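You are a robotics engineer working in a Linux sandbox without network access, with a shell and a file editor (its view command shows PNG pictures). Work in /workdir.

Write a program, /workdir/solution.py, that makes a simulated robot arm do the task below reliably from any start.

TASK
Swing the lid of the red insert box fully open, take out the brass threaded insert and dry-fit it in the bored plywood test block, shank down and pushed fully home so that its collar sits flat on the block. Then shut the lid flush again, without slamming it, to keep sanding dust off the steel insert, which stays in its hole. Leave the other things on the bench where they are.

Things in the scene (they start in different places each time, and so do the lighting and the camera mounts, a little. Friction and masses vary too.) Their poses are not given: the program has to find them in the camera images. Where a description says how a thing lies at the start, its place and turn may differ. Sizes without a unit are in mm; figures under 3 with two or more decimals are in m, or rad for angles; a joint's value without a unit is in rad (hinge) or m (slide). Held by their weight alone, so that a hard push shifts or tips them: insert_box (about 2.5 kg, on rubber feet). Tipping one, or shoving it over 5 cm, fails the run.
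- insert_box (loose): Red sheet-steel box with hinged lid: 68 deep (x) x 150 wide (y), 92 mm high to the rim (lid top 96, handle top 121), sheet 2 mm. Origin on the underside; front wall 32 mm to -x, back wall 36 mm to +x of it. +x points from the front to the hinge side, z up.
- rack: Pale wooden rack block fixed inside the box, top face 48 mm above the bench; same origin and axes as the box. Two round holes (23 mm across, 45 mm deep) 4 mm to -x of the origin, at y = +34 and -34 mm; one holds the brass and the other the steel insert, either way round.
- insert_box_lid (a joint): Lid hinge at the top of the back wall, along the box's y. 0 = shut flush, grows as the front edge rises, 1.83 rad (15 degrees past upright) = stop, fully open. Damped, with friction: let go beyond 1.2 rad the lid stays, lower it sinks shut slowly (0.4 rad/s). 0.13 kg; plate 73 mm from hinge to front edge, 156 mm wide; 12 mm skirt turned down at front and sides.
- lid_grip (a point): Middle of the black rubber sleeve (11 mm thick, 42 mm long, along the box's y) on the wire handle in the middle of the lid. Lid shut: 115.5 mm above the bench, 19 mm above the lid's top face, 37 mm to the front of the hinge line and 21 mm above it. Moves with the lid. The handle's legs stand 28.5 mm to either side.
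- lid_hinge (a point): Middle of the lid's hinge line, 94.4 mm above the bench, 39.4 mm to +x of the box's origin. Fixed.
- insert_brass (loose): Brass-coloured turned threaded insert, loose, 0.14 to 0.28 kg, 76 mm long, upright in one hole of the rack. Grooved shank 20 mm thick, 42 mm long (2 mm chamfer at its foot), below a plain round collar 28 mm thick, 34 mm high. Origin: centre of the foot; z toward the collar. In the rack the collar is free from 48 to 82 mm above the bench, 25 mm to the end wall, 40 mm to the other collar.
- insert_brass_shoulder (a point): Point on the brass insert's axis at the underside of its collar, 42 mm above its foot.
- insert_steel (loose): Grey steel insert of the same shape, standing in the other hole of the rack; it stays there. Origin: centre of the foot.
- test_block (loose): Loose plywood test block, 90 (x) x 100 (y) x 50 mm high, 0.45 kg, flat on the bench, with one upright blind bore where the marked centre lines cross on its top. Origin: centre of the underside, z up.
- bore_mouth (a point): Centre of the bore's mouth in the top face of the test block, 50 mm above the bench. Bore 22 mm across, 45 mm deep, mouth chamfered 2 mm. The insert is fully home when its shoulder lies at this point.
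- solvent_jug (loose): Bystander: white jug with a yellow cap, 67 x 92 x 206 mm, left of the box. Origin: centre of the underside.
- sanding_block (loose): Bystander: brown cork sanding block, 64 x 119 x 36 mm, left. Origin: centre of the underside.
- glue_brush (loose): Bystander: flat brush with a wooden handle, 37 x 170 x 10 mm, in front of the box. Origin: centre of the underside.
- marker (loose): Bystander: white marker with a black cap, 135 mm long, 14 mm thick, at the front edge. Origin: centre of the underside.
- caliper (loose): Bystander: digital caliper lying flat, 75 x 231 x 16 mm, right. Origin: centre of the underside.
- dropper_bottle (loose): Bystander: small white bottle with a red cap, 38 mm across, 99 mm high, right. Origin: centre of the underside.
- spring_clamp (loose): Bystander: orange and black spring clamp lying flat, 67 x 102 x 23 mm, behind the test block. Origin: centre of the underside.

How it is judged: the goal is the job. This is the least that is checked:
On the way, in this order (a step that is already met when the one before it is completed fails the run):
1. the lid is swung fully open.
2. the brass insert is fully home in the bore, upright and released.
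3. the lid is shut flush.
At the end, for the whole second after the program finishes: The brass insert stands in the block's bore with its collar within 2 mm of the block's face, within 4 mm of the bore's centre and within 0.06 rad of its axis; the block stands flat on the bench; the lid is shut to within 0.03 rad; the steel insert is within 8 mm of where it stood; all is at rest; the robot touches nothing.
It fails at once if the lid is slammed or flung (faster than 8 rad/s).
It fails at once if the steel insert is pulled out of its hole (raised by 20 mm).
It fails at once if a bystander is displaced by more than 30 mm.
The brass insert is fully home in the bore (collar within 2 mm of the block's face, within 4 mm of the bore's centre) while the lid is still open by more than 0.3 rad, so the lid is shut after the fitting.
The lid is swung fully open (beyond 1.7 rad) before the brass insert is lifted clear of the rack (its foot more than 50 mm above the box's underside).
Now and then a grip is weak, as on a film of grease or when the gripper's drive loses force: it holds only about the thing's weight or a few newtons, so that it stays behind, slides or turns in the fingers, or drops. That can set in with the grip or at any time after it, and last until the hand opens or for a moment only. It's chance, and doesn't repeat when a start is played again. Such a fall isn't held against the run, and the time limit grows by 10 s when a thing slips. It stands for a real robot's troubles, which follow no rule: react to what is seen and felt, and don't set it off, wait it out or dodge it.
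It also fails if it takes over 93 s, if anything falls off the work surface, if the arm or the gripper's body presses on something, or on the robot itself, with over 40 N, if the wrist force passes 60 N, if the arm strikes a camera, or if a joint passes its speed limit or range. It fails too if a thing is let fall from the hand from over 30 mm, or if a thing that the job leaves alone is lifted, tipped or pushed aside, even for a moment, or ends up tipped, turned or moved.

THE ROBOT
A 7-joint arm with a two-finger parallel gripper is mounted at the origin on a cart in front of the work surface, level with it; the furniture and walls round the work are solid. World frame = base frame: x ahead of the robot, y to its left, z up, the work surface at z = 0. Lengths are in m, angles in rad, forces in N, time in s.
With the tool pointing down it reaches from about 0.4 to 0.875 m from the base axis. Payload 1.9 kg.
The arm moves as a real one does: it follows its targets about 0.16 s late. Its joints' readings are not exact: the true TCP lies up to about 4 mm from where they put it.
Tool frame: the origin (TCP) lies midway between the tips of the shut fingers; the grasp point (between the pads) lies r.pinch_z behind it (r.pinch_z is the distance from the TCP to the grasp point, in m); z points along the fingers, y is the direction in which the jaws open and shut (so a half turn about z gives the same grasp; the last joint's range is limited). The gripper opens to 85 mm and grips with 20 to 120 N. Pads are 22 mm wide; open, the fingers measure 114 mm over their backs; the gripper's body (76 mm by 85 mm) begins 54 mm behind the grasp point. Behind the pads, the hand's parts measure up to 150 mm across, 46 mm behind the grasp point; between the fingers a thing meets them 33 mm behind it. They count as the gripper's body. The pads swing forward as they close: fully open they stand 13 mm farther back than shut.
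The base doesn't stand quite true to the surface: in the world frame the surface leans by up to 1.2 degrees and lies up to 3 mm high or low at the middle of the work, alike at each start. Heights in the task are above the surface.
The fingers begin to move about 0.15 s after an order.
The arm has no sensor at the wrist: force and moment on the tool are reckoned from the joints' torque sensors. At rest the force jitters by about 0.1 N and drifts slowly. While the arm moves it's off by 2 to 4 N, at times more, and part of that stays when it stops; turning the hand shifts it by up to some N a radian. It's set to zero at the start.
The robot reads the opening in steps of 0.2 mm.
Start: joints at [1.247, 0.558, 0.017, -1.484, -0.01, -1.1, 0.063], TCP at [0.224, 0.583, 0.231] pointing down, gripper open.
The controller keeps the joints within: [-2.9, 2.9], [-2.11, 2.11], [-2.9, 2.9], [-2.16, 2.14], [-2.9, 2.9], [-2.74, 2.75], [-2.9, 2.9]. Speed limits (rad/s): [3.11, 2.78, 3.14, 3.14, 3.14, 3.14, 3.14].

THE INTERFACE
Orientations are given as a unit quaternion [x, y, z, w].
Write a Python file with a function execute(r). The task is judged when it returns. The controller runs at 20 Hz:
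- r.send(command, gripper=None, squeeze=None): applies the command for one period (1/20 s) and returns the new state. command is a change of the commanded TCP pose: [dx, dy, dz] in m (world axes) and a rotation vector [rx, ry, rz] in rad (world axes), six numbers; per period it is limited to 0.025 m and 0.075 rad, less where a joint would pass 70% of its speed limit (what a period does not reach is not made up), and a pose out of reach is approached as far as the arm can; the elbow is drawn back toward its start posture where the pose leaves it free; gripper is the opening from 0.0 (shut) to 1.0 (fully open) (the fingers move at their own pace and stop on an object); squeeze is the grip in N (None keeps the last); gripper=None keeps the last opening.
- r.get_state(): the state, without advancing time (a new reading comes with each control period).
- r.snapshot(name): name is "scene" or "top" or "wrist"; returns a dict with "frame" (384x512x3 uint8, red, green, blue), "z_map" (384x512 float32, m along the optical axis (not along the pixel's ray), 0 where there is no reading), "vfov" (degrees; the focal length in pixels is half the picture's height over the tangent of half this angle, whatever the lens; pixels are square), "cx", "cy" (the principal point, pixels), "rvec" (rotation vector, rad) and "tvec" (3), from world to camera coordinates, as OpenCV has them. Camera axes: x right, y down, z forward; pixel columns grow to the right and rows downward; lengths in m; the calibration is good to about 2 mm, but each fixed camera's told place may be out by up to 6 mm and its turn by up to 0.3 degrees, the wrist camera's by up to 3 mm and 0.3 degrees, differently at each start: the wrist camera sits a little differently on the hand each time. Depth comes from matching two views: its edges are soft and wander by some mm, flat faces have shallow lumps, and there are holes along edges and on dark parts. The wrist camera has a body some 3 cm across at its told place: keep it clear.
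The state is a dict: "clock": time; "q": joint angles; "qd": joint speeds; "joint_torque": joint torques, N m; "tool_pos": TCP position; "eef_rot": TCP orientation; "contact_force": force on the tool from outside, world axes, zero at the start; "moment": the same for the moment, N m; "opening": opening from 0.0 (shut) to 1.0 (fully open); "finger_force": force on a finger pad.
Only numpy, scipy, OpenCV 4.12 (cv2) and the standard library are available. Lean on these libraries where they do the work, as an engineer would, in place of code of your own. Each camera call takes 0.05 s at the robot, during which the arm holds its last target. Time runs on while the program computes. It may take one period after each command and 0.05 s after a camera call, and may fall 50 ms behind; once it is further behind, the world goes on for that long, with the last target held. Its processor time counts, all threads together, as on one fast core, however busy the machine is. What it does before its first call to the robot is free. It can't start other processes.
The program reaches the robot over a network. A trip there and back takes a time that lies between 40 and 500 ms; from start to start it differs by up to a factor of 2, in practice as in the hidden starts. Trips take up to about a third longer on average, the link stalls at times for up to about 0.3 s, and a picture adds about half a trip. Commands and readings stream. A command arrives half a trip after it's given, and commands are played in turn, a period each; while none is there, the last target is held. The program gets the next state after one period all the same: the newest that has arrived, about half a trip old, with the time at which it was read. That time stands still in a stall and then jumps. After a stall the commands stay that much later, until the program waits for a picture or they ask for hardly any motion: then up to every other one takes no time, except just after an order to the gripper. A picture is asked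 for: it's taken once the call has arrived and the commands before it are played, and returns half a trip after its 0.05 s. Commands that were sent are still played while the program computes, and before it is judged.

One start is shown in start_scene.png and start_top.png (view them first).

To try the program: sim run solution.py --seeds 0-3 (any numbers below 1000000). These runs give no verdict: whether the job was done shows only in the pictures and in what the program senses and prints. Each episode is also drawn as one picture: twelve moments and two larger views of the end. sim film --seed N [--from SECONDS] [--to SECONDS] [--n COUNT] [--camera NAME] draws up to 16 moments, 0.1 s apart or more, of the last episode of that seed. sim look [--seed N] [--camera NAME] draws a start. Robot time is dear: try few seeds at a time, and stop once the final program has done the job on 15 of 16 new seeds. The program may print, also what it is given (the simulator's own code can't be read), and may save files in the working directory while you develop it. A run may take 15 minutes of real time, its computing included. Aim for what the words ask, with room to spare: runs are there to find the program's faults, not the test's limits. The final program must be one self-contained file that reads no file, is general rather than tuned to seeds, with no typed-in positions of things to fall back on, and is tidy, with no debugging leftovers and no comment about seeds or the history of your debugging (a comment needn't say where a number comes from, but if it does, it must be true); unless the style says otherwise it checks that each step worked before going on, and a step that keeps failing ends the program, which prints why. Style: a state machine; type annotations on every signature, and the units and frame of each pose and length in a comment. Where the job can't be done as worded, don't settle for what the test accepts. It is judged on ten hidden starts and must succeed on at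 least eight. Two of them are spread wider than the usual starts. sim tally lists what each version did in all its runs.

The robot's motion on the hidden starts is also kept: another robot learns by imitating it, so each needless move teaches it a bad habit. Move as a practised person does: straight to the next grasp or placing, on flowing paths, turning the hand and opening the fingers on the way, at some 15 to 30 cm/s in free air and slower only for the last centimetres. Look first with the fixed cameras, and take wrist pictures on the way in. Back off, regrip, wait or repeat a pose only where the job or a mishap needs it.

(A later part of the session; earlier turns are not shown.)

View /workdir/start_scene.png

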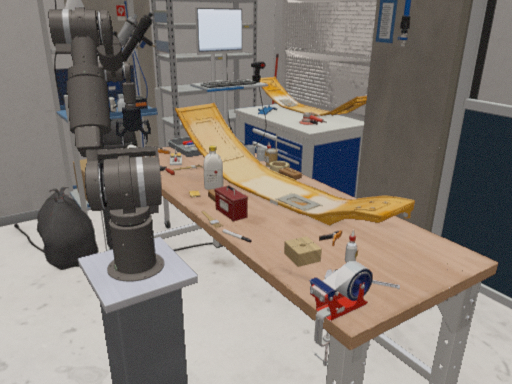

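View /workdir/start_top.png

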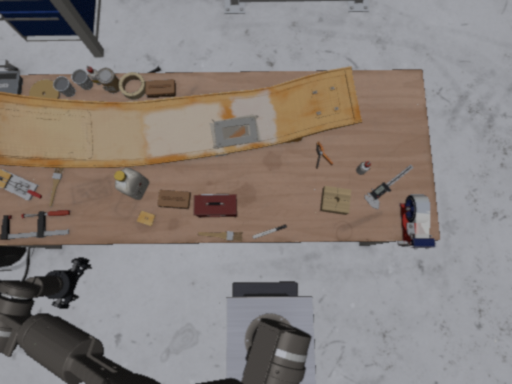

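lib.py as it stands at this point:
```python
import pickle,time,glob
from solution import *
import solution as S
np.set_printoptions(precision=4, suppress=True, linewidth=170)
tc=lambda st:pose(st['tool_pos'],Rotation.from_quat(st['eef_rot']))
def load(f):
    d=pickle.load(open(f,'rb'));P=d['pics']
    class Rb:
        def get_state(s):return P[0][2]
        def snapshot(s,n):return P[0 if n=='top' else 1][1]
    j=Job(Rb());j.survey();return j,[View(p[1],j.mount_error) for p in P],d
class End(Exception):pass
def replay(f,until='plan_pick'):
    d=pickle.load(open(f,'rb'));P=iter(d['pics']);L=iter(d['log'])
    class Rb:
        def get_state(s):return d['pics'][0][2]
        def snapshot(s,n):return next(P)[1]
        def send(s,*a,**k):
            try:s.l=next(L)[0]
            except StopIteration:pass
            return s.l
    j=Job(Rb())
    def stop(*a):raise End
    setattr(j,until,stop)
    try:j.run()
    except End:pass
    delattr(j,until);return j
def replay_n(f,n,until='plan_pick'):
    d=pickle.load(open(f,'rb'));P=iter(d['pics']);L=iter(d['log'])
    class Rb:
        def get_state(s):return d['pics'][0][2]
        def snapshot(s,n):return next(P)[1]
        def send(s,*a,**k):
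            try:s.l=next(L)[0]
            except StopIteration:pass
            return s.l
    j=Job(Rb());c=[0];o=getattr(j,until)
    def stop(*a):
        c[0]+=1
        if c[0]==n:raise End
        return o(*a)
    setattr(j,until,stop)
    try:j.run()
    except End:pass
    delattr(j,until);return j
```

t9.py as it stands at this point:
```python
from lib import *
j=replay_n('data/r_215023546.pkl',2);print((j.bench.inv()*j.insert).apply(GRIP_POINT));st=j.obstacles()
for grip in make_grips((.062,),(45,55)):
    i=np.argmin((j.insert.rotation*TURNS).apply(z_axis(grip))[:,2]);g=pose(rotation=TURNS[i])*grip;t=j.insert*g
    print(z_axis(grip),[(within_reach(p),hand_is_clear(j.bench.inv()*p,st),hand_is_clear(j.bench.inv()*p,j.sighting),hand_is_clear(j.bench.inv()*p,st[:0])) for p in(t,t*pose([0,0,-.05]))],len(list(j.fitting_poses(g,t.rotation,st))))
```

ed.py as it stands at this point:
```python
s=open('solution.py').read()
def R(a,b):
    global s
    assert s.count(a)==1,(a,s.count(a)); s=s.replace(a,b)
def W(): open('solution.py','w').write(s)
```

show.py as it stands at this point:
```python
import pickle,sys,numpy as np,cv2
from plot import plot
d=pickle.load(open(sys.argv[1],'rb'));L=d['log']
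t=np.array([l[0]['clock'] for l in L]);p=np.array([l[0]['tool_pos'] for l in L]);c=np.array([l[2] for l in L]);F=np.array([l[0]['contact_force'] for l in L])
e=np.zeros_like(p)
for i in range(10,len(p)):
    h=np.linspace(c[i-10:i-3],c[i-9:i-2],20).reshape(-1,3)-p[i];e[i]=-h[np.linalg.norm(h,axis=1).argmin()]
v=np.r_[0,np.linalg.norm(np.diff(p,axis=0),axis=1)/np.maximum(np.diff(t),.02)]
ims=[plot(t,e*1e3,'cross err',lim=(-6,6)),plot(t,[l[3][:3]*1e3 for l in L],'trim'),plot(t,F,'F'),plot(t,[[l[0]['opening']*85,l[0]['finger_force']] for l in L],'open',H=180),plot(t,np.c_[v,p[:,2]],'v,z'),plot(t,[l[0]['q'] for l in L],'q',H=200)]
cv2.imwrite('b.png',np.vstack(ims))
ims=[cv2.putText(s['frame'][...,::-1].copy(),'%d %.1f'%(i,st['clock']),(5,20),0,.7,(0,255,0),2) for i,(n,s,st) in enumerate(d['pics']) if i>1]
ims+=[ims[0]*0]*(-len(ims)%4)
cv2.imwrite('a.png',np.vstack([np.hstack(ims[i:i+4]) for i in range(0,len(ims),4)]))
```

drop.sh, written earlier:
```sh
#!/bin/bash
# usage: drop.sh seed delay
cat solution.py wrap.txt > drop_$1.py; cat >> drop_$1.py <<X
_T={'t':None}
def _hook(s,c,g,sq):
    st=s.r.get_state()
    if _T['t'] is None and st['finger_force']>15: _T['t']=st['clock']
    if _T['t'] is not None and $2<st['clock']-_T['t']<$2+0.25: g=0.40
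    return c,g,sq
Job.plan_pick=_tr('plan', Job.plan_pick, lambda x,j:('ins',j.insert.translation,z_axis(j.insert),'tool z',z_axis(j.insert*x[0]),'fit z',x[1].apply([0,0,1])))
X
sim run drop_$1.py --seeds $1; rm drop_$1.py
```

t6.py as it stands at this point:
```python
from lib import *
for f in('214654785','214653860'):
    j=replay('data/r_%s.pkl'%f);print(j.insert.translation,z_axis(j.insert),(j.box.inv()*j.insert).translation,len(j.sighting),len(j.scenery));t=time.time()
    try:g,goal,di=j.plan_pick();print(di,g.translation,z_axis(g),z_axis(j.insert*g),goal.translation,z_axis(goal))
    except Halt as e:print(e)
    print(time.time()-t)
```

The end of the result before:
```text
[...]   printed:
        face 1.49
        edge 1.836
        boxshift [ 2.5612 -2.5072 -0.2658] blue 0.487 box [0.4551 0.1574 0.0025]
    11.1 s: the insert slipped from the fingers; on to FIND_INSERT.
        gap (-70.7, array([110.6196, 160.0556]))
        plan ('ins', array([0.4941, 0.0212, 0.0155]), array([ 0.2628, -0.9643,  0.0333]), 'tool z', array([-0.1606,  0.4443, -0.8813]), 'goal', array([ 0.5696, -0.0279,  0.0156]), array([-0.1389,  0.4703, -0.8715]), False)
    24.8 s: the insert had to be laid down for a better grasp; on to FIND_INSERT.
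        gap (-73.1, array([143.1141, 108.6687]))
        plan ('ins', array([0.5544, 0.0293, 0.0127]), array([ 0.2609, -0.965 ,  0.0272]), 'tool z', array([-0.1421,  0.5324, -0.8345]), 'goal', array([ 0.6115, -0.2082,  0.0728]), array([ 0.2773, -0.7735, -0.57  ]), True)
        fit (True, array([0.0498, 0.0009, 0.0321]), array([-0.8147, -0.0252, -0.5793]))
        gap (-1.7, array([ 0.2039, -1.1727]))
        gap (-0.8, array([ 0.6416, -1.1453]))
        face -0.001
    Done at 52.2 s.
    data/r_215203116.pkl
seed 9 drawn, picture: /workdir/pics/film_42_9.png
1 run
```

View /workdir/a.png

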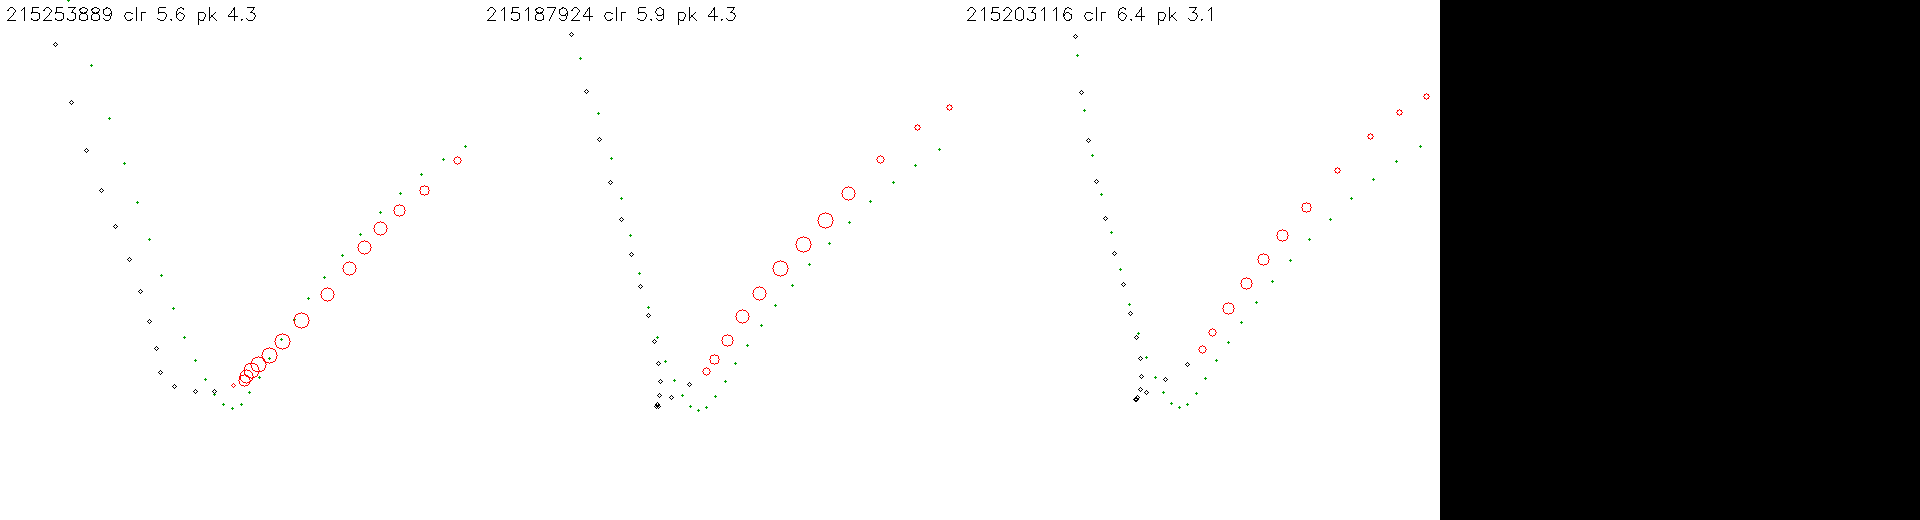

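```bash
cd /workdir; cat > t9.py <<'E'
from lib import *
for f,n in(('215253889',2),('215253889',3),('215203116',1)):
  j=replay_n('data/r_%s.pkl'%f,n);print((j.bench.inv()*j.insert).apply(GRIP_POINT));st=j.obstacles()
  for grip in make_grips((.062,),(45,55)):
    i=np.argmin((j.insert.rotation*TURNS).apply(z_axis(grip))[:,2]);g=pose(rotation=TURNS[i])*grip;t=j.insert*g
    print(z_axis(grip),[(within_reach(p),hand_is_clear(j.bench.inv()*p,st),hand_is_clear(j.bench.inv()*p,j.sighting),hand_is_clear(j.bench.inv()*p,st[:0])) for p in(t,t*pose([0,0,-.05]))],len(list(j.fitting_poses(g,t.rotation,st))))
    q=(j.bench.inv()*t).inv().apply(j.sighting)
    for lo,hi,m in HAND_PARTS:
        k=((q>np.subtract(lo,m))&(q<np.add(hi,m))).all(1)
        if k.sum():print('   ',lo,k.sum(),j.sighting[k].mean(0),j.sighting[k].std(0))
E
python3 t9.py | grep -v ' s: '
```

```text
[ 0.4771 -0.0026  0.0138]
[-0.7071 -0.     -0.7071] [(False, True, True, True), (False, True, True, True)] 19
[-0.8192 -0.     -0.5736] [(False, True, True, True), (False, True, True, True)] 10
[ 0.4786 -0.001   0.0139]
[-0.7071 -0.     -0.7071] [(False, True, True, True), (False, True, True, True)] 19
[-0.8192 -0.     -0.5736] [(False, True, True, True), (False, True, True, True)] 9
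[ 0.51   -0.0388  0.0138]
[-0.7071 -0.     -0.7071] [(False, True, True, True), (False, True, True, True)] 12
[-0.8192 -0.     -0.5736] [(False, True, True, True), (True, True, True, True)] 10
```

```bash
cd /workdir; cat > t10.py <<'E'
from lib import *
def ang(tcp):
    x, y, z = tcp.apply(WRIST) - SHOULDER;span = wrist_reach(tcp)
    bend = np.arccos((span**2 + FOREARM**2 - UPPER_ARM**2) / (2 * span * FOREARM))
    forearm = Rotation.from_euler("yz", [np.arctan2(np.hypot(x, y), z) + bend, np.arctan2(y, x)])
    return (forearm.inv() * tcp.rotation * Rotation.from_euler("z", np.pi)).as_euler("ZYZ")
for f in('215253889','215203116','215187924','215023546'):
    d=pickle.load(open('data/r_%s.pkl'%f,'rb'));q=np.array([l[0]['q'] for l in d['log']]);i=abs(q[:,6]).argmax();print(q[i],ang(tc(d['log'][i][0])),q.min(0),q.max(0))
for x,y in((.48,0),(.57,0),(.5,-.25)):
  for h in range(-150,151,30):
    ins=pose([x,y,.014],Rotation.from_euler('yz',[np.pi/2,np.radians(h)]))*pose(-GRIP_POINT);t=ins*pose(rotation=Rotation.from_euler('z',np.pi))*make_grips((.062,),(55,))[0]
    print(x,y,h,z_axis(t)[2].round(2),round(wrist_reach(t),2),ang(t) if wrist_reach(t)>.2 else 0)
E
python3 t10.py
```

```text
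[-0.4003  0.7519  0.193  -1.934   0.5787 -0.7025 -2.3067] [ 0.7684  0.7305 -2.5475] [-0.6459  0.2987 -0.3294 -2.0788 -0.8287 -1.8583 -2.3067] [ 1.2472  1.0905  0.4285 -0.9894  0.7105 -0.3267  1.0865]
[-0.4905  0.8751  0.3592 -1.6093  0.2933 -1.0004 -2.2413] [ 0.565   1.066  -2.5259] [-0.6825  0.2591 -0.4704 -2.1012 -1.5998 -1.832  -2.2413] [ 1.2473  1.0394  0.6131 -1.0665  0.4754 -0.3993  0.9998]
[-0.6607  0.9184  0.2894 -1.5114  0.1928 -1.1728 -2.2833] [ 0.3873  1.2046 -2.5053] [-0.7759  0.2734 -0.4976 -2.0751 -1.6181 -1.8246 -2.2833] [ 1.2472  1.0349  0.4598 -1.0584  0.3463 -0.4081  0.276 ]
[-0.2251  0.9643  0.3305 -1.4319  0.1369 -1.2291 -2.2356] [ 0.3645  1.2654 -2.4752] [-0.4262  0.4237 -0.4428 -2.1366 -1.142  -2.0244 -2.2356] [ 1.2472  1.2354  0.6178 -0.5087  0.3617 -0.3652  0.8789]
0.48 0 -150 -0.82 0.34 [2.3838 0.6421 3.089 ]
0.48 0 -120 -0.82 0.42 [ 1.4774  0.6074 -2.8616]
0.48 0 -90 -0.82 0.51 [ 0.8438  0.8    -2.6704]
0.48 0 -60 -0.82 0.59 [ 0.4872  1.0332 -2.7285]
0.48 0 -30 -0.82 0.65 [ 0.2307  1.2046 -2.9081]
0.48 0 0 -0.82 0.66 [0.     1.2674 3.1416]
0.48 0 30 -0.82 0.65 [-0.2307  1.2046  2.9081]
0.48 0 60 -0.82 0.59 [-0.4872  1.0332  2.7285]
0.48 0 90 -0.82 0.51 [-0.8438  0.8     2.6704]
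0.48 0 120 -0.82 0.42 [-1.4774  0.6074  2.8616]
0.48 0 150 -0.82 0.34 [-2.3838  0.6421 -3.089 ]
0.57 0 -150 -0.82 0.42 [ 2.2013  0.5005 -2.9089]
0.57 0 -120 -0.82 0.5 [ 1.2918  0.624  -2.5547]
0.57 0 -90 -0.82 0.6 [ 0.7707  0.9011 -2.4864]
0.57 0 -60 -0.82 0.68 [ 0.4665  1.183  -2.6169]
0.57 0 -30 -0.82 0.73 [ 0.2284  1.3904 -2.8509]
0.57 0 0 -0.82 0.75 [0.     1.4681 3.1416]
0.57 0 30 -0.82 0.73 [-0.2284  1.3904  2.8509]
0.57 0 60 -0.82 0.68 [-0.4665  1.183   2.6169]
0.57 0 90 -0.82 0.6 [-0.7707  0.9011  2.4864]
0.57 0 120 -0.82 0.5 [-1.2918  0.624   2.5547]
0.57 0 150 -0.82 0.42 [-2.2013  0.5005  2.9089]
0.5 -0.25 -150 -0.82 0.48 [ 1.401   0.5969 -2.6206]
0.5 -0.25 -120 -0.82 0.58 [ 0.8247  0.855  -2.5039]
0.5 -0.25 -90 -0.82 0.66 [ 0.4989  1.1349 -2.6099]
0.5 -0.25 -60 -0.82 0.72 [ 0.2548  1.3487 -2.8283]
0.5 -0.25 -30 -0.82 0.74 [ 0.0261  1.4408 -3.108 ]
0.5 -0.25 0 -0.82 0.73 [-0.2021  1.3823  2.8886]
0.5 -0.25 30 -0.82 0.68 [-0.4393  1.1919  2.6521]
0.5 -0.25 60 -0.82 0.6 [-0.7363  0.9213  2.5141]
0.5 -0.25 90 -0.82 0.51 [-1.2338  0.6464  2.5653]
0.5 -0.25 120 -0.82 0.42 [-2.1142  0.5154  2.9045]
0.5 -0.25 150 -0.82 0.38 [-3.0437  0.5491  3.131 ]
```

```bash
cd /workdir; python3 - <<'E'
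from ed import *
R("abs(spin) < 2.55","abs(spin) < 2.8")
R("[*spot, COLLAR_RADIUS + 0.002]","[*spot, COLLAR_RADIUS]")
R("goals = [rest * hand_up * grasp for rest in rests]","goals = [self.raised(rest * hand_up * grasp, 0.002) for rest in rests]")
R("0.22, guard, 0.8)","0.22, guard, 1.0)")
R("    TIME_LIMIT = 88.0  # s\n","")
R(''' or self.arm.state["clock"] > self.TIME_LIMIT:''',":")
R("out of tries or time at {step.name};","{step.name} keeps failing;")
W()
E
cat > h1.txt <<'E'
REACH=(0.45,0.80)
_S={'n':0}
def _hook(s,c,g,sq):
    st=s.r.get_state()
    if st['finger_force']>2.5 and st['clock']<6 and _S['n']<9:
        _S['n']+=1
        if _S['n']==4: s.extra=s.r.snapshot('wrist'); import pickle; pickle.dump(s.extra,open('data/extra.pk','wb'))
    return c,g,sq
E
cat > h2.txt <<'E'
_S={'t':None}
def _hook(s,c,g,sq):
    st=s.r.get_state()
    if _S['t'] is None and st['finger_force']>1: _S['t']=len(s.log)
    if _S['t'] is not None:
        k=len(s.log)-_S['t']
        if 3<=k<7: c=c+np.array([0,0,.004,0,0,0])
        if 60<=k<64: c=c-np.array([0,0,.004,0,0,0])
    return c,g,sq
E
for h in 1 2; do cat solution.py wrap.txt h$h.txt > d$h.py; done
sim run d1.py --seeds 6 > o1 & sim run d2.py --seeds 12 > o2 & ./drop.sh 13 0.85 > o3 & ./drop.sh 7 1.3 > o4 & wait; cat o1 o2 o3 o4
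```

```text
seed 6: ran (22.37 s)
  peaks (forces smoothed over 0.04 s; joint_speed as a share of its limit): {'wrist_N': 18.7, 'joint_speed': 0.37}
  printed:
        face 1.369
        edge 1.591
    7.6 s: the lid stands at 1.59 rad, short of its stop; on to PUSH_LID.
        boxshift [ 1.5729 -3.7131 -0.3255] blue 0.467 box [ 0.5857  0.2151 -0.0016]
        edge 1.832
        boxshift [ 0.3771 -0.1666  0.3516] blue 0.467 box [ 0.586   0.215  -0.0013]
        fit (True, array([ 0.0005, -0.0008,  0.0558]), array([-0.0011,  0.0016, -1.    ]))
        gap (-0.7, array([0.1352, 0.0418]))
        gap (-0.4, array([-0.2556,  0.0633]))
        face -0.0
    Done at 20.9 s.
    data/r_215335135.pkl
seed 6 drawn, picture: /workdir/pics/film_46_6.png
1 run
seed 12: ran (26.07 s, 0.05 s of it while the program computed)
  peaks (forces smoothed over 0.04 s; joint_speed as a share of its limit): {'wrist_N': 23.46, 'joint_speed': 0.41}
  printed:
        face 0.058
    6.3 s: the handle slipped from the fingers and the lid sank back; on to SWING_LID.
        face 1.527
        edge 1.826
        boxshift [ 2.354  -0.8744 -0.2481] blue 0.476 box [0.4453 0.1181 0.0025]
        fit (True, array([ 0.0036, -0.0005,  0.0559]), array([-0.0329,  0.0001, -0.9995]))
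        gap (-0.6, array([-0.0002,  0.0123]))
        gap (-0.5, array([-0.1491, -0.2117]))
        face -0.002
    Done at 24.6 s.
    data/r_215340246.pkl
seed 12 drawn, picture: /workdir/pics/film_44_12.png
1 run
seed 13: ran (33.82 s, 0.4 s of it while the program computed)
  peaks (forces smoothed over 0.04 s; joint_speed as a share of its limit): {'wrist_N': 24.93, 'joint_speed': 0.46}
  printed:
        face 1.564
        edge 1.825
        boxshift [ 2.7963 -1.874   0.0541] blue 0.476 box [ 0.5353  0.2216 -0.002 ]
    10.7 s: the insert slipped from the fingers; on to FIND_INSERT.
        gap (-71.3, array([196.9654,  62.3713]))
        plan ('ins', array([0.5156, 0.0901, 0.0119]), array([-0.2002, -0.979 ,  0.0387]), 'tool z', array([ 0.1462,  0.5227, -0.8399]), 'goal', array([ 0.5027, -0.1796,  0.072 ]), array([-0.1507, -0.8117, -0.5642]), True)
        fit (True, array([0.0496, 0.0019, 0.0325]), array([-0.8142, -0.0361, -0.5795]))
        gap (-0.2, array([-0.037 , -0.2684]))
        gap (-0.2, array([-0.9223, -1.1743]))
        face 0.002
    Done at 32.4 s.
    data/r_215351514.pkl
seed 13 drawn, picture: /workdir/pics/film_43_13.png
1 run
seed 7: ran (55.18 s, 2.79 s of it while the program computed)
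  peaks (forces smoothed over 0.04 s; joint_speed as a share of its limit): {'wrist_N': 23.82, 'joint_speed': 0.39}
  printed:
        face 1.582
        edge 1.841
        boxshift [-0.4079 -2.8013 -0.3381] blue 0.472 box [ 0.4919  0.135  -0.0002]
    11.3 s: the insert slipped from the fingers; on to FIND_INSERT.
        gap (-69.6, array([-63.5428,  55.3772]))
        plan ('ins', array([ 0.4324, -0.2044,  0.0174]), array([ 1.   , -0.001,  0.001]), 'tool z', array([ 0.0011,  0.0622, -0.9981]), 'goal', array([0.4801, 0.0081, 0.0099]), array([-0.0177, -0.0147, -0.9997]), False)
    31.3 s: the insert had to be laid down for a better grasp; on to FIND_INSERT.
        gap (-68.7, array([ -2.2202, 249.9163]))
        plan ('ins', array([0.4802, 0.0609, 0.0129]), array([-0.0151, -0.9993,  0.0349]), 'tool z', array([ 0.0033,  0.5446, -0.8387]), 'goal', array([ 0.575 , -0.2344,  0.0706]), array([ 0.0893, -0.8229, -0.5611]), True)
        fit (True, array([0.0404, 0.    , 0.0401]), array([-0.7062, -0.004 , -0.708 ]))
        gap (0.2, array([ 0.3793, -0.67  ]))
        gap (-0.7, array([-0.4148, -1.5636]))
        face 0.003
    Done at 53.7 s.
    data/r_215379344.pkl
seed 7 drawn, picture: /workdir/pics/film_45_7.png
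1 run
```

```bash
cd /workdir; cat > t11.py <<'E'
from lib import *
j,V,d=load('data/r_215335135.pkl');bn=fit_bench(V[2]);b=locate_shut_box(V[2],pose(j.box.translation,bn.rotation*j.bench.rotation.inv()*j.box.rotation))
for v in(V[2],View(pickle.load(open('data/extra.pk','rb')),j.mount_error)):
    p=v.cloud(b).reshape(-1,3);q=p[(abs(p[:,0]+.032)<.008)&(p[:,1]>.03)&(p[:,1]<.07)&(p[:,2]>.015)&(p[:,2]<.075)];print(len(q),np.polyfit(q[:,2],q[:,0],1) if len(q)>5 else 0,lid_angle_by_face(v,b))
E
python3 t11.py; python3 show.py data/r_215379344.pkl
```

View /workdir/pics/film_45_7.png

View /workdir/a.png

```bash
cd /workdir; sed -n '425,760p' solution.py
```

```text
513 [-0.0048 -0.0316] -0.0038608263712376356
503 [-0.0062 -0.0312] 0.2640005350112915
```

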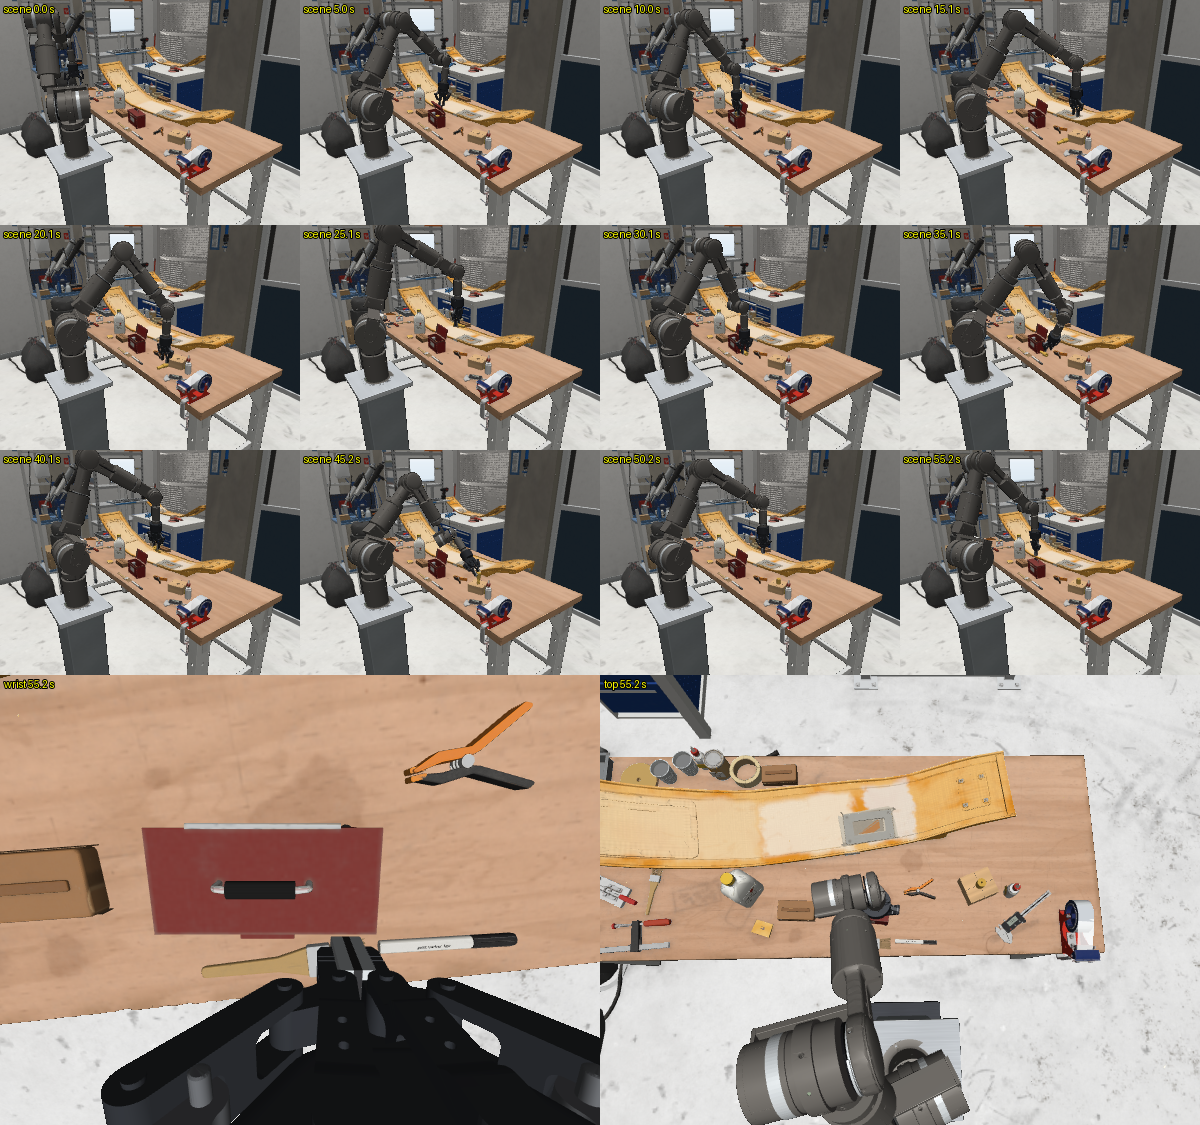

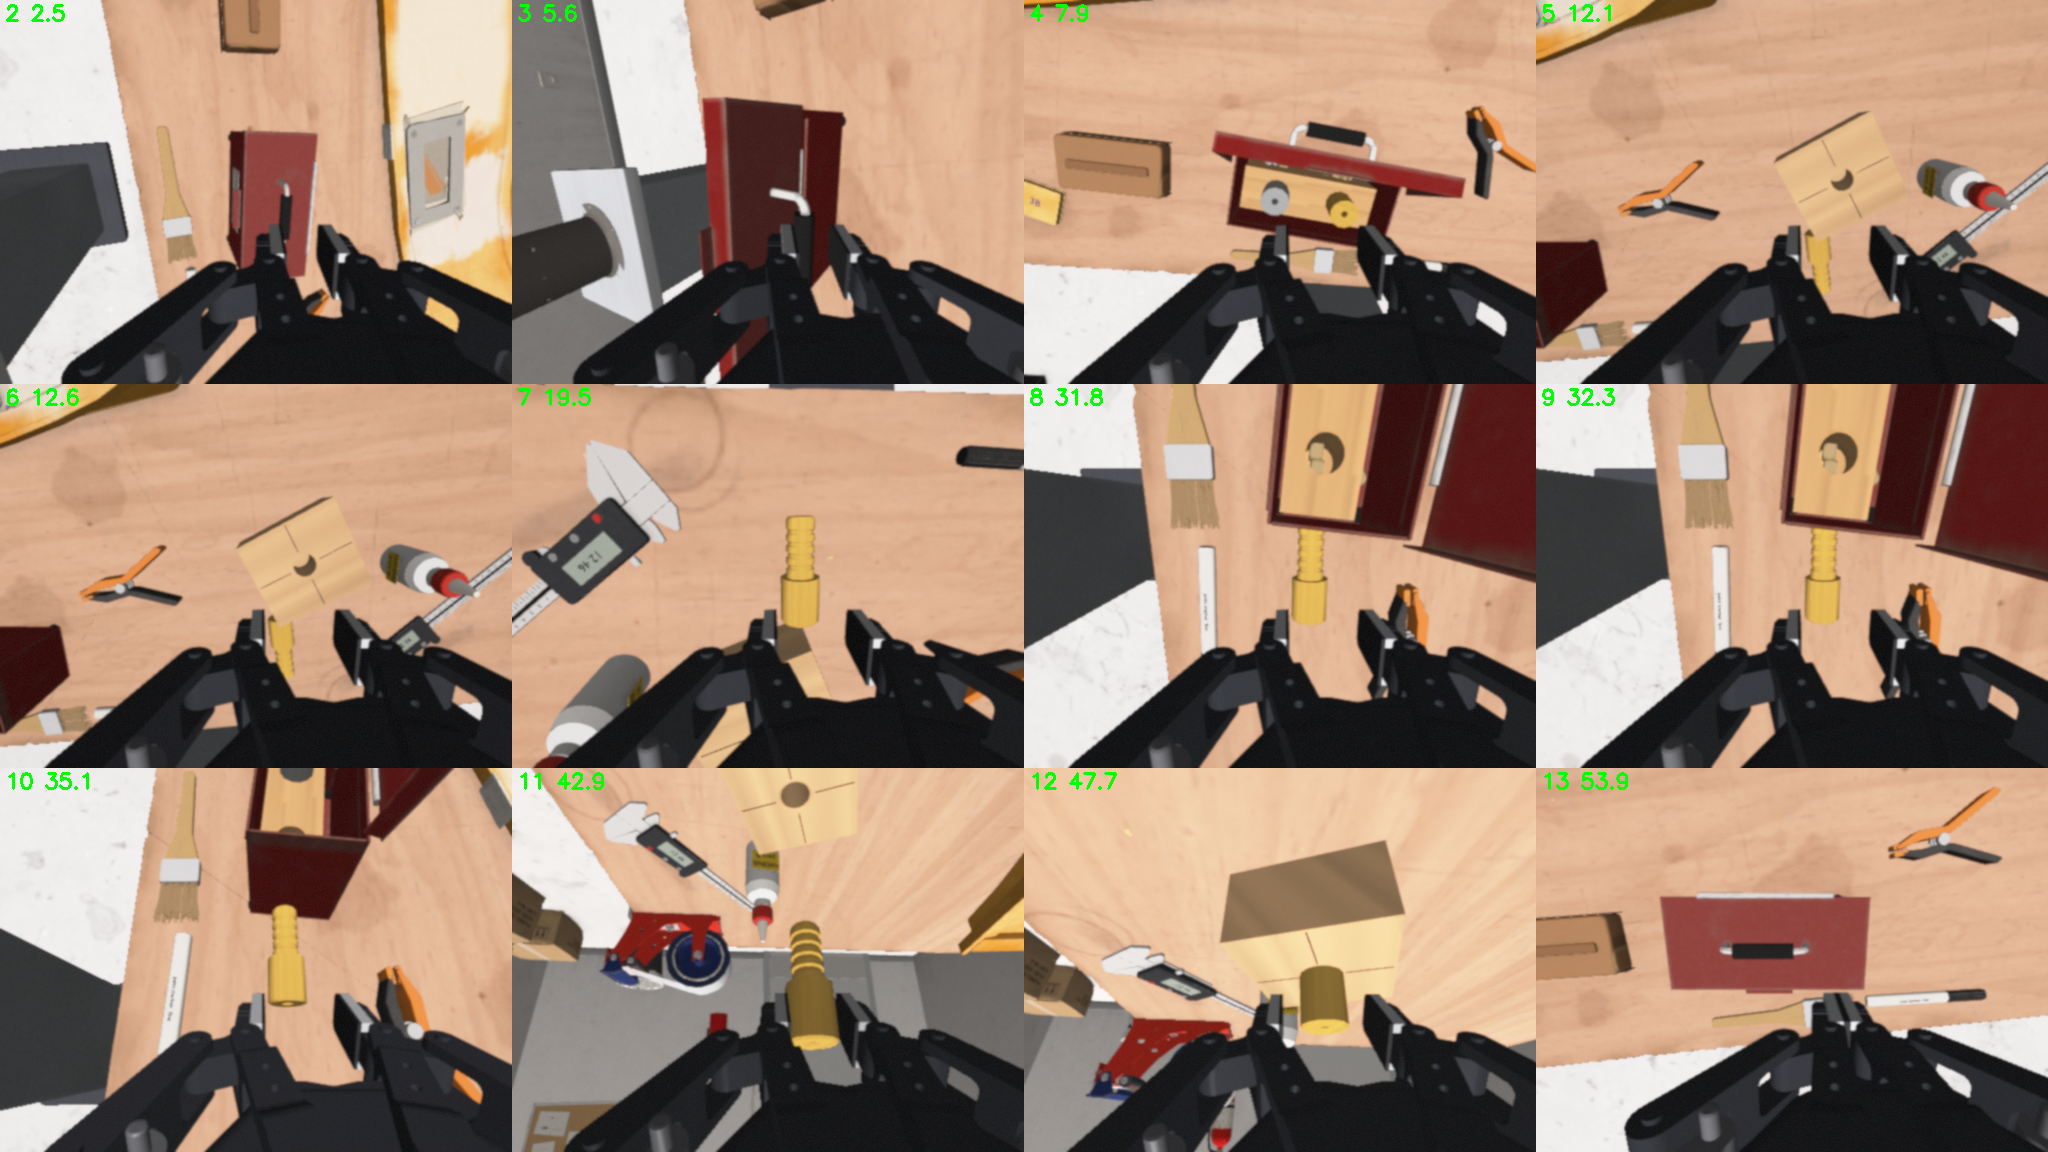

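```text
        self.state: dict[str, Any] = robot.get_state()
        self.goal = self.sent = self.tcp  # world: the path's newest pose; the pose last commanded
        self.window: deque[Pose] = deque([self.goal] * 7, 7)  # world, before smoothing
        self.past: deque[Pose] = deque([self.goal] * 11, 11)  # world, after smoothing
        self.trim = np.zeros(6)  # m and rad, world axes: offsets the lag due to joint friction
        self.trimming = True
        self.fresh = True  # False while the link is stalled
        self.jaws = STROKE  # m, ordered opening
        self.forces: deque[Array] = deque([self.state["contact_force"]] * 6, 6)  # N, world axes

    @property
    def tcp(self) -> Pose:
        """The tool's measured pose (world)."""
        return pose(self.state["tool_pos"], Rotation.from_quat(self.state["eef_rot"]))

    @property
    def opening(self) -> float:
        """The jaws' measured opening (m)."""
        return self.state["opening"] * STROKE

    def step(self, goal: Pose) -> None:
        """Extend the path by one period to `goal` (world)."""
        self.goal = goal
        self.window.append(goal)
        window = Pose.concatenate(list(self.window))
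        smooth = pose(self.WEIGHTS @ window.translation, window.rotation.mean(self.WEIGHTS))
        self.past.append(smooth)
        shift = smooth.translation + self.trim[:3] - self.sent.translation
        turn = (Rotation.from_rotvec(self.trim[3:]) * smooth.rotation * self.sent.rotation.inv()).as_rotvec()
        scale = max(1.0, np.linalg.norm(shift) / 0.02, np.linalg.norm(turn) / 0.07)
        shift, turn, clock = shift / scale, turn / scale, self.state["clock"]
        self.state = self.robot.send(np.r_[shift, turn], gripper=self.jaws / STROKE, squeeze=SQUEEZE)
        self.sent = pose(self.sent.translation + shift, Rotation.from_rotvec(turn) * self.sent.rotation)
        self.fresh = self.state["clock"] > clock
        if self.fresh:
            self.forces.append(self.state["contact_force"])
            if self.trimming:
                self._update_trim()

    def _update_trim(self) -> None:
        """On slow stretches, integrate the tool's distance from the path it should be on by now."""
        due, tcp = Pose.concatenate(list(self.past)[:-3]), self.tcp
        errors = np.c_[due.translation - tcp.translation, (due.rotation * tcp.rotation.inv()).as_rotvec()]
        if np.linalg.norm((errors[-1] - errors[-2]) * [1, 1, 1, 0.15, 0.15, 0.15]) > 0.14 * PERIOD:
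            self.trim *= 0.8
            return
        errors = np.linspace(errors[:-1], errors[1:], 12).reshape(-1, 6)
        error = errors[np.linalg.norm(errors * [1, 1, 1, 0.1, 0.1, 0.1], axis=1).argmin()]
        self.trim[:3] += 0.05 * np.clip(error[:3], -0.003, 0.003)
        self.trim[3:] += 0.05 * np.clip(error[3:], -0.02, 0.02)

    def move(self, goal: Pose, speed: float = FAST, guard: Guard | None = None, turn_rate: float = 1.1) -> bool:
        """Go straight to `goal` (world) at up to `speed` (m/s) and `turn_rate` (rad/s); True if `guard` fired."""
        start = self.goal
        shift, turn = goal.translation - start.translation, (goal.rotation * start.rotation.inv()).magnitude()
        count = max(1, round(max(np.linalg.norm(shift) / speed, turn / turn_rate) / PERIOD))
        shares = np.arange(1, count + 1) / count
        for share, rotation in zip(shares, Slerp([0, 1], Rotation.concatenate([start.rotation, goal.rotation]))(shares)):
            self.step(pose(start.translation + share * shift, rotation))
            while guard and speed < NEAR and not self.fresh:
                self.step(self.goal)
            if guard and guard():
                return True
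        return False

    def hold(self, seconds: float, guard: Guard | None = None) -> bool:
        """Stay at the path's end; True if `guard` fired."""
        for _ in range(round(seconds / PERIOD)):
            self.step(self.goal)
            if guard and guard():
                return True
        return False

    def stop_here(self) -> None:
        """After a contact, drop the part of the path that the tool has not yet covered."""
        self.goal = pose(self.state["tool_pos"], self.past[-1].rotation)
        self.window.extend([self.goal] * len(self.window))
        self.past.extend([self.goal] * len(self.past))

    def contact_guard(self, direction: Array, limit: float) -> Guard:
        """A guard that fires when the force along `direction` (world) has risen by `limit` (N) and stays."""
        zero = np.median(self.forces, axis=0)

        def pressed() -> bool:
            before, now = ((self.forces[i] - zero) @ direction for i in (-2, -1))
            return bool(min(before, now) > limit or now > 2.5 * limit)

        return pressed


# ---------------------------------------------------------------- the job

class Step(Enum):
    """The states of the job; each value names the method that carries it out."""

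    SURVEY = "survey"
    SWING_LID = "swing_lid"
    LOOK_IN_BOX = "look_in_box"
    PUSH_LID = "push_lid"
    TAKE_FROM_RACK = "take_from_rack"
    AIM = "aim"
    SEAT = "seat"
    RELEASE = "release"
    FIND_INSERT = "find_insert"
    PICK_UP = "pick_up"
    SHUT_LID = "shut_lid"
    DONE = "done"


class Job:
    """The state machine. Each state checks its result and returns the next state."""

    MAX_VISITS = 5

    def __init__(self, robot: Any) -> None:
        self.robot = robot
        self.arm = Arm(robot)
        self.trouble = "none"
        self.bench = self.box = self.bore = self.insert = pose()  # world; measured before use
        self.held = pose()  # tool: the insert in the fingers
        self.mount = pose()  # tool: the wrist camera
        self.mount_error = np.zeros(3)  # m, camera axes
        self.scenery = np.zeros((0, 3))  # m, bench: points of what stands on the bench, but for the box
        self.sighting = np.zeros((0, 3))  # m, bench: points last seen around a stray insert
        self.lid = 0.0  # rad
        self.blue_limit = 0.0  # blue as a share of red, below which a pixel may be brass

    def run(self) -> None:
        """Step through the states until the job is done or cannot go on."""
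        step, visits = Step.SURVEY, Counter()
        try:
            while step is not Step.DONE:
                visits[step] += 1
                if visits[step] > self.MAX_VISITS:
                    raise Halt(f"{step.name} keeps failing; last trouble: {self.trouble}")
                step = getattr(self, step.value)()
            print(f"Done at {self.arm.state['clock']:.1f} s.")
        except Halt as reason:
            self.arm.hold(0.4)
            print(f"Stopped: {reason}.")

    def retry(self, step: Step, trouble: str) -> Step:
        """Report a failed check and name the state that deals with it."""
        self.trouble = trouble
        print(f"{self.arm.state['clock']:.1f} s: {trouble}; on to {step.name}.")
        return step

    def look(self) -> View:
        """Take a wrist picture."""
        return View(self.robot.snapshot("wrist"), self.mount_error)

    def tool_at(self, view: View) -> Pose:
        """The tool's pose (world) when a wrist picture was taken."""
        return view.camera * self.mount.inv()

    def over_box(self, point: Any, heading: float = 0.0, tilt: float = 0.0) -> Pose:
        """Tool pose (world) pointing down at a point (m, box)."""
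        return self.box * pose(point, hand_down(heading, tilt))

    def raised(self, tcp: Pose, height: float) -> Pose:
        """A tool pose (world) moved by `height` (m) along the bench's normal."""
        return pose(height * z_axis(self.bench)) * tcp

    def at_height(self, tcp: Pose, height: float) -> Pose:
        """A tool pose (world) moved along the bench's normal to `height` (m, bench z)."""
        return self.raised(tcp, height - (self.bench.inv() * tcp).translation[2])

    def dropped(self) -> bool:
        """Whether the jaws have shut on nothing."""
        return self.arm.opening < 0.016

    def survey(self) -> Step:
        """Find the box and the block from above, and check the wrist camera against the fingers."""
        top, shot = View(self.robot.snapshot("top")), self.robot.snapshot("wrist")
        self.mount_error = measure_mount_error(View(shot), self.arm.tcp)
        self.mount = self.arm.tcp.inv() * View(shot, self.mount_error).camera
        self.bench = fit_bench(top)
        cloud = top.cloud(self.bench)
        lid = find_slab(cloud, [0.6, 0.0, LID_TOP + 0.006], [0.3, 0.6, 0.022], LID_SIZE)
        face = find_slab(cloud, [0.6, 0.0, BLOCK_HEIGHT + 0.001], [0.3, 0.6, 0.009], BLOCK_SIZE)
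        if lid is None or face is None:
            return self.retry(Step.SURVEY, f"the {'box' if lid is None else 'block'} is not seen from above")
        self.box = self.bench * lid * pose([-0.003, 0.0, -LID_TOP])
        self.bore = self.bench * face
        height = cv2.medianBlur(np.nan_to_num(cloud[..., 2]), 3)
        points = cloud[(cloud[..., 0] > 0.36) & (cloud[..., 0] < 1.05) & (height > 0.006) & (cloud[..., 2] < 0.3)]
        self.scenery = points[(np.abs(lid.inv().apply(points)[:, :2]) > [0.055, 0.095]).any(axis=1)]
        return Step.SWING_LID

    def correct_box(self, box: Pose) -> None:
        """Take a closer measurement of the box (world). The top camera misplaced the rest about as much."""
        self.scenery[:, :2] += (box.translation - self.box.translation)[:2]
        self.bore = pose(box.translation - self.box.translation) * self.bore
        self.box = box

    def cage(self, angle: float, tilt: float, depth: float, lead: float = 0.0) -> Pose:
        """Tool pose (world) astride the sleeve: tips `depth` (m) past it, `lead` (m) toward the hinge side."""
        return self.over_box(on_lid(SLEEVE, angle), np.pi / 2, tilt) * pose([0.0, lead, depth])

    def swing_lid(self) -> Step:
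        """Swing the lid by its handle. The jaws leave the sleeve free to turn, since the box tips easily."""
        arm = self.arm
        entry, swing = 0.0125, 0.0075  # m, tool z: the tips past the sleeve, at first and later on
        slack, lead = 0.003, 0.005  # m, tool y: the front pad just short of the sleeve, and against it
        first = next((t for t in np.arange(-0.35, 0.2, 0.02) if wrist_reach(self.cage(0, t, entry)) > REACH[0]), 0.2)
        last = next((t for t in np.arange(0.8, 0, -0.02) if wrist_reach(self.cage(LID_STOP, t, 0)) < REACH[1]), 0.0)
        end = min(LID_STOP, last + 1.32)  # beyond this the front finger's back would meet the lid

        arm.jaws = CAGE_GAP
        arm.move(self.cage(0, first, -0.105) * pose([0.015, 0, 0]))
        arm.move(self.cage(0, first, -0.065), NEAR)
        view = self.look()
        bench = fit_bench(view)
        level = bench.rotation * self.bench.rotation.inv()
        box = locate_shut_box(view, pose(self.box.translation, level * self.box.rotation))
        if box is None:
            return self.retry(Step.SWING_LID, "the shut lid and its handle are not seen")
        self.bench, self.bore = bench, pose(self.bore.translation, level * self.bore.rotation)
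        self.correct_box(box)
        arm.move(self.cage(0, first, -0.015), NEAR)
        guard = arm.contact_guard(z_axis(self.bench), 10.0)
        if (arm.move(self.cage(0, first, 0.006, 0.001), SLOW, guard)
                or arm.move(self.cage(0, first, entry, slack), 0.03, guard)):
            arm.stop_here()
            return self.retry(Step.SWING_LID, "the fingers met something on the way to the handle")

        def on_arc(angle: float, extra: float = 0.0) -> Pose:
            """Tool pose (world) at a lid angle, `extra` (m) further along tool y.

            While the lid is low the pad slides up the sleeve, so that its friction lifts rather than jams.
            """
            low = 0.8 + first  # rad
            tilt = first + (last - first) * np.interp(angle, [low - 0.15, end], [0.0, 1.0]) ** 1.2
            depth, side = (np.interp(angle, [0.0, low], ends) for ends in ((entry, swing), (slack, lead)))
            return self.cage(angle, tilt, depth, side + extra)

        for share in np.linspace(0, 1, 42)[1:]:
            arm.step(on_arc((end - 0.08) * (share + share**2 * (3 - 2 * share)) / 2))
        view = self.look()
        self.lid = lid_angle_by_face(view, self.box) or 0.0
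        if self.lid > LID_STAYS:
            sleeve = (self.tool_at(view).inv() * self.box).apply(on_lid(SLEEVE, self.lid))  # m, tool
            extra = float(np.clip(-sleeve[1] - lead, -0.005, 0.007))  # m, tool y: the model's drift over the swing
            arm.move(on_arc(end + 0.03, extra), 0.035)
            arm.hold(0.15)
        arm.move(arm.goal * pose([0.0, -0.001, -0.018]), 0.09)
        arm.jaws = COLLAR_GAP
        arm.move(self.over_box([0.082, 0.0, 0.19], 1.25, 0.55 * last), 0.2, turn_rate=1.2)
        if self.lid <= LID_STAYS:
            arm.hold(self.lid / 0.3)
            return self.retry(Step.SWING_LID, "the handle slipped from the fingers and the lid sank back")
        arm.move(self.over_box([0.015, 0.0, 0.195], 0.25, 0.03), 0.2, turn_rate=1.3)
        return Step.LOOK_IN_BOX

    def look_in_box(self) -> Step:
        """On the way down, check that the lid is at its stop and tell the brass insert from the steel one."""
        self.arm.move(self.over_box([-0.012, 0.0, 0.165]), NEAR)
        self.arm.hold(0.1)
        view = self.look()
        cloud, blue = view.cloud(self.box), view.tints()[1]
        tops = [(np.hypot(cloud[..., 0] - x, cloud[..., 1] - y) < 0.016) & (np.abs(cloud[..., 2] - z - INSERT_LENGTH) < 0.004)
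                for x, y, z in SEATS]
        tints = [np.median(blue[top]) if top.sum() > 100 else np.inf for top in tops]
        seat, found = SEATS[np.argmin(tints)], None
        if min(tints) < 0.7:
            self.blue_limit = min(tints) + 0.085
            found = track_insert(view, brass_pixels(view, self.blue_limit), self.box * pose(seat), 0.008, UPRIGHT)
        if found is not None:
            self.correct_box(self.box * pose((self.box.inv() * found).apply(GRIP_POINT) - GRIP_POINT - seat))
            self.insert = self.box * pose(seat)
        self.lid = lid_angle_by_edge(view, self.box) or 0.0
        if self.lid < LID_STAYS:
            self.arm.hold(self.lid / 0.3)
            return self.retry(Step.SWING_LID, "the lid did not stay open")
        if self.lid < LID_STOP - 0.06:
            return self.retry(Step.PUSH_LID, f"the lid stands at {self.lid:.2f} rad, short of its stop")
        if found is None:
            return self.retry(Step.LOOK_IN_BOX, "the brass insert is not seen in the rack")
        return Step.TAKE_FROM_RACK

    def push_lid(self) -> Step:
        """Push the lid on to its stop from the inside, with the sides of the fingers."""
        start, stop = (on_lid(SKIRT_EDGE, angle)[0] - 0.011 for angle in (self.lid, LID_STOP))  # m, box x
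        self.arm.move(self.over_box([start - 0.01, 0.0, 0.15]), NEAR)
        self.arm.move(self.over_box([stop + 0.001, 0.0, 0.15]), SLOW)
        self.arm.hold(0.25)
        return Step.LOOK_IN_BOX

    def close_on(self, grasp: Pose, speed: float = SLOW) -> bool:
        """Finish the approach to `grasp` (world) at `speed` (m/s) and shut the jaws; False if something is in the way."""
        arm = self.arm
        guard = arm.contact_guard(-z_axis(grasp), 8.0)
        if arm.move(grasp, speed, guard) or arm.hold(0.2, guard):
            arm.stop_here()
            return False
        arm.jaws, arm.trimming = 0.0, False
        self.held = grasp.inv() * self.insert
        # The pads swing forward as they shut: easing upward keeps them from pressing the insert down.
        arm.move(self.raised(grasp, 0.004), 0.016)
        return True

    def take_from_rack(self) -> Step:
        """Grip the collar with the jaws along the box, lift it out and carry it round the lid to the block."""
        arm = self.arm
        grasp = pose(self.insert.apply(GRIP_POINT), self.box.rotation * hand_down()) * pose([0, 0, 0.008])  # world
        arm.jaws = COLLAR_GAP
        # The arm overshoots a sideways move that ends abruptly, so the last mm of it are spread over the descent.
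        inward = np.sign((grasp.inv() * self.box).translation[1])  # tool y, toward the middle of the box
        arm.move(grasp * pose([0, 0.005 * inward, -0.056]), 0.16)
        arm.move(grasp * pose([0, 0.0015 * inward, -0.025]), 0.1)
        if not self.close_on(grasp):
            arm.move(self.raised(grasp, 0.07), NEAR)
            return self.retry(Step.FIND_INSERT, "the fingers met something on the way to the collar")
        lost = arm.move(self.raised(grasp, SHANK_LENGTH), 0.1, self.dropped)
        arm.trimming = True
        lifted = self.raised(grasp, RIM + 0.025 - SEATS[0, 2])  # world; the margin allows for a slide in the pads
        hover = self.over_bore(lifted.rotation, RIM + 0.025 - BLOCK_HEIGHT)  # world
        start, end = (self.box.inv().apply(p.translation) for p in (lifted, hover))  # m, box
        side = np.copysign(1.0, end[1])
        end += [-0.02, -0.035 * side, 0.0]  # from here the camera sees the bore past the insert
        path = [lifted]
        corner = np.array([0.005, side * LID_END, start[2]])  # m, box
        lead, run = (end - start)[:2] * [1, side], (corner - start)[:2] * [1, side]
        if end[0] > corner[0] and lead[0] * run[1] > run[0] * lead[1]:
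            path.append(self.over_box(corner))
        path.append(self.over_box(end))
        if lost or any(arm.move(goal, FAST, self.dropped) for goal in path):
            return self.retry(Step.FIND_INSERT, "the insert slipped from the fingers")
        return Step.AIM

    def over_bore(self, near: Rotation, height: float) -> Pose:
        """Tool pose (world), turned least from `near`, with the foot upright `height` (m) over the bore."""
        rotation = shortest_turn(near.apply(z_axis(self.held)), z_axis(self.bore)) * near
        return pose(self.bore.apply([0, 0, height]) - rotation.apply(self.held.translation), rotation)

    def measure_fit(self) -> bool:
```

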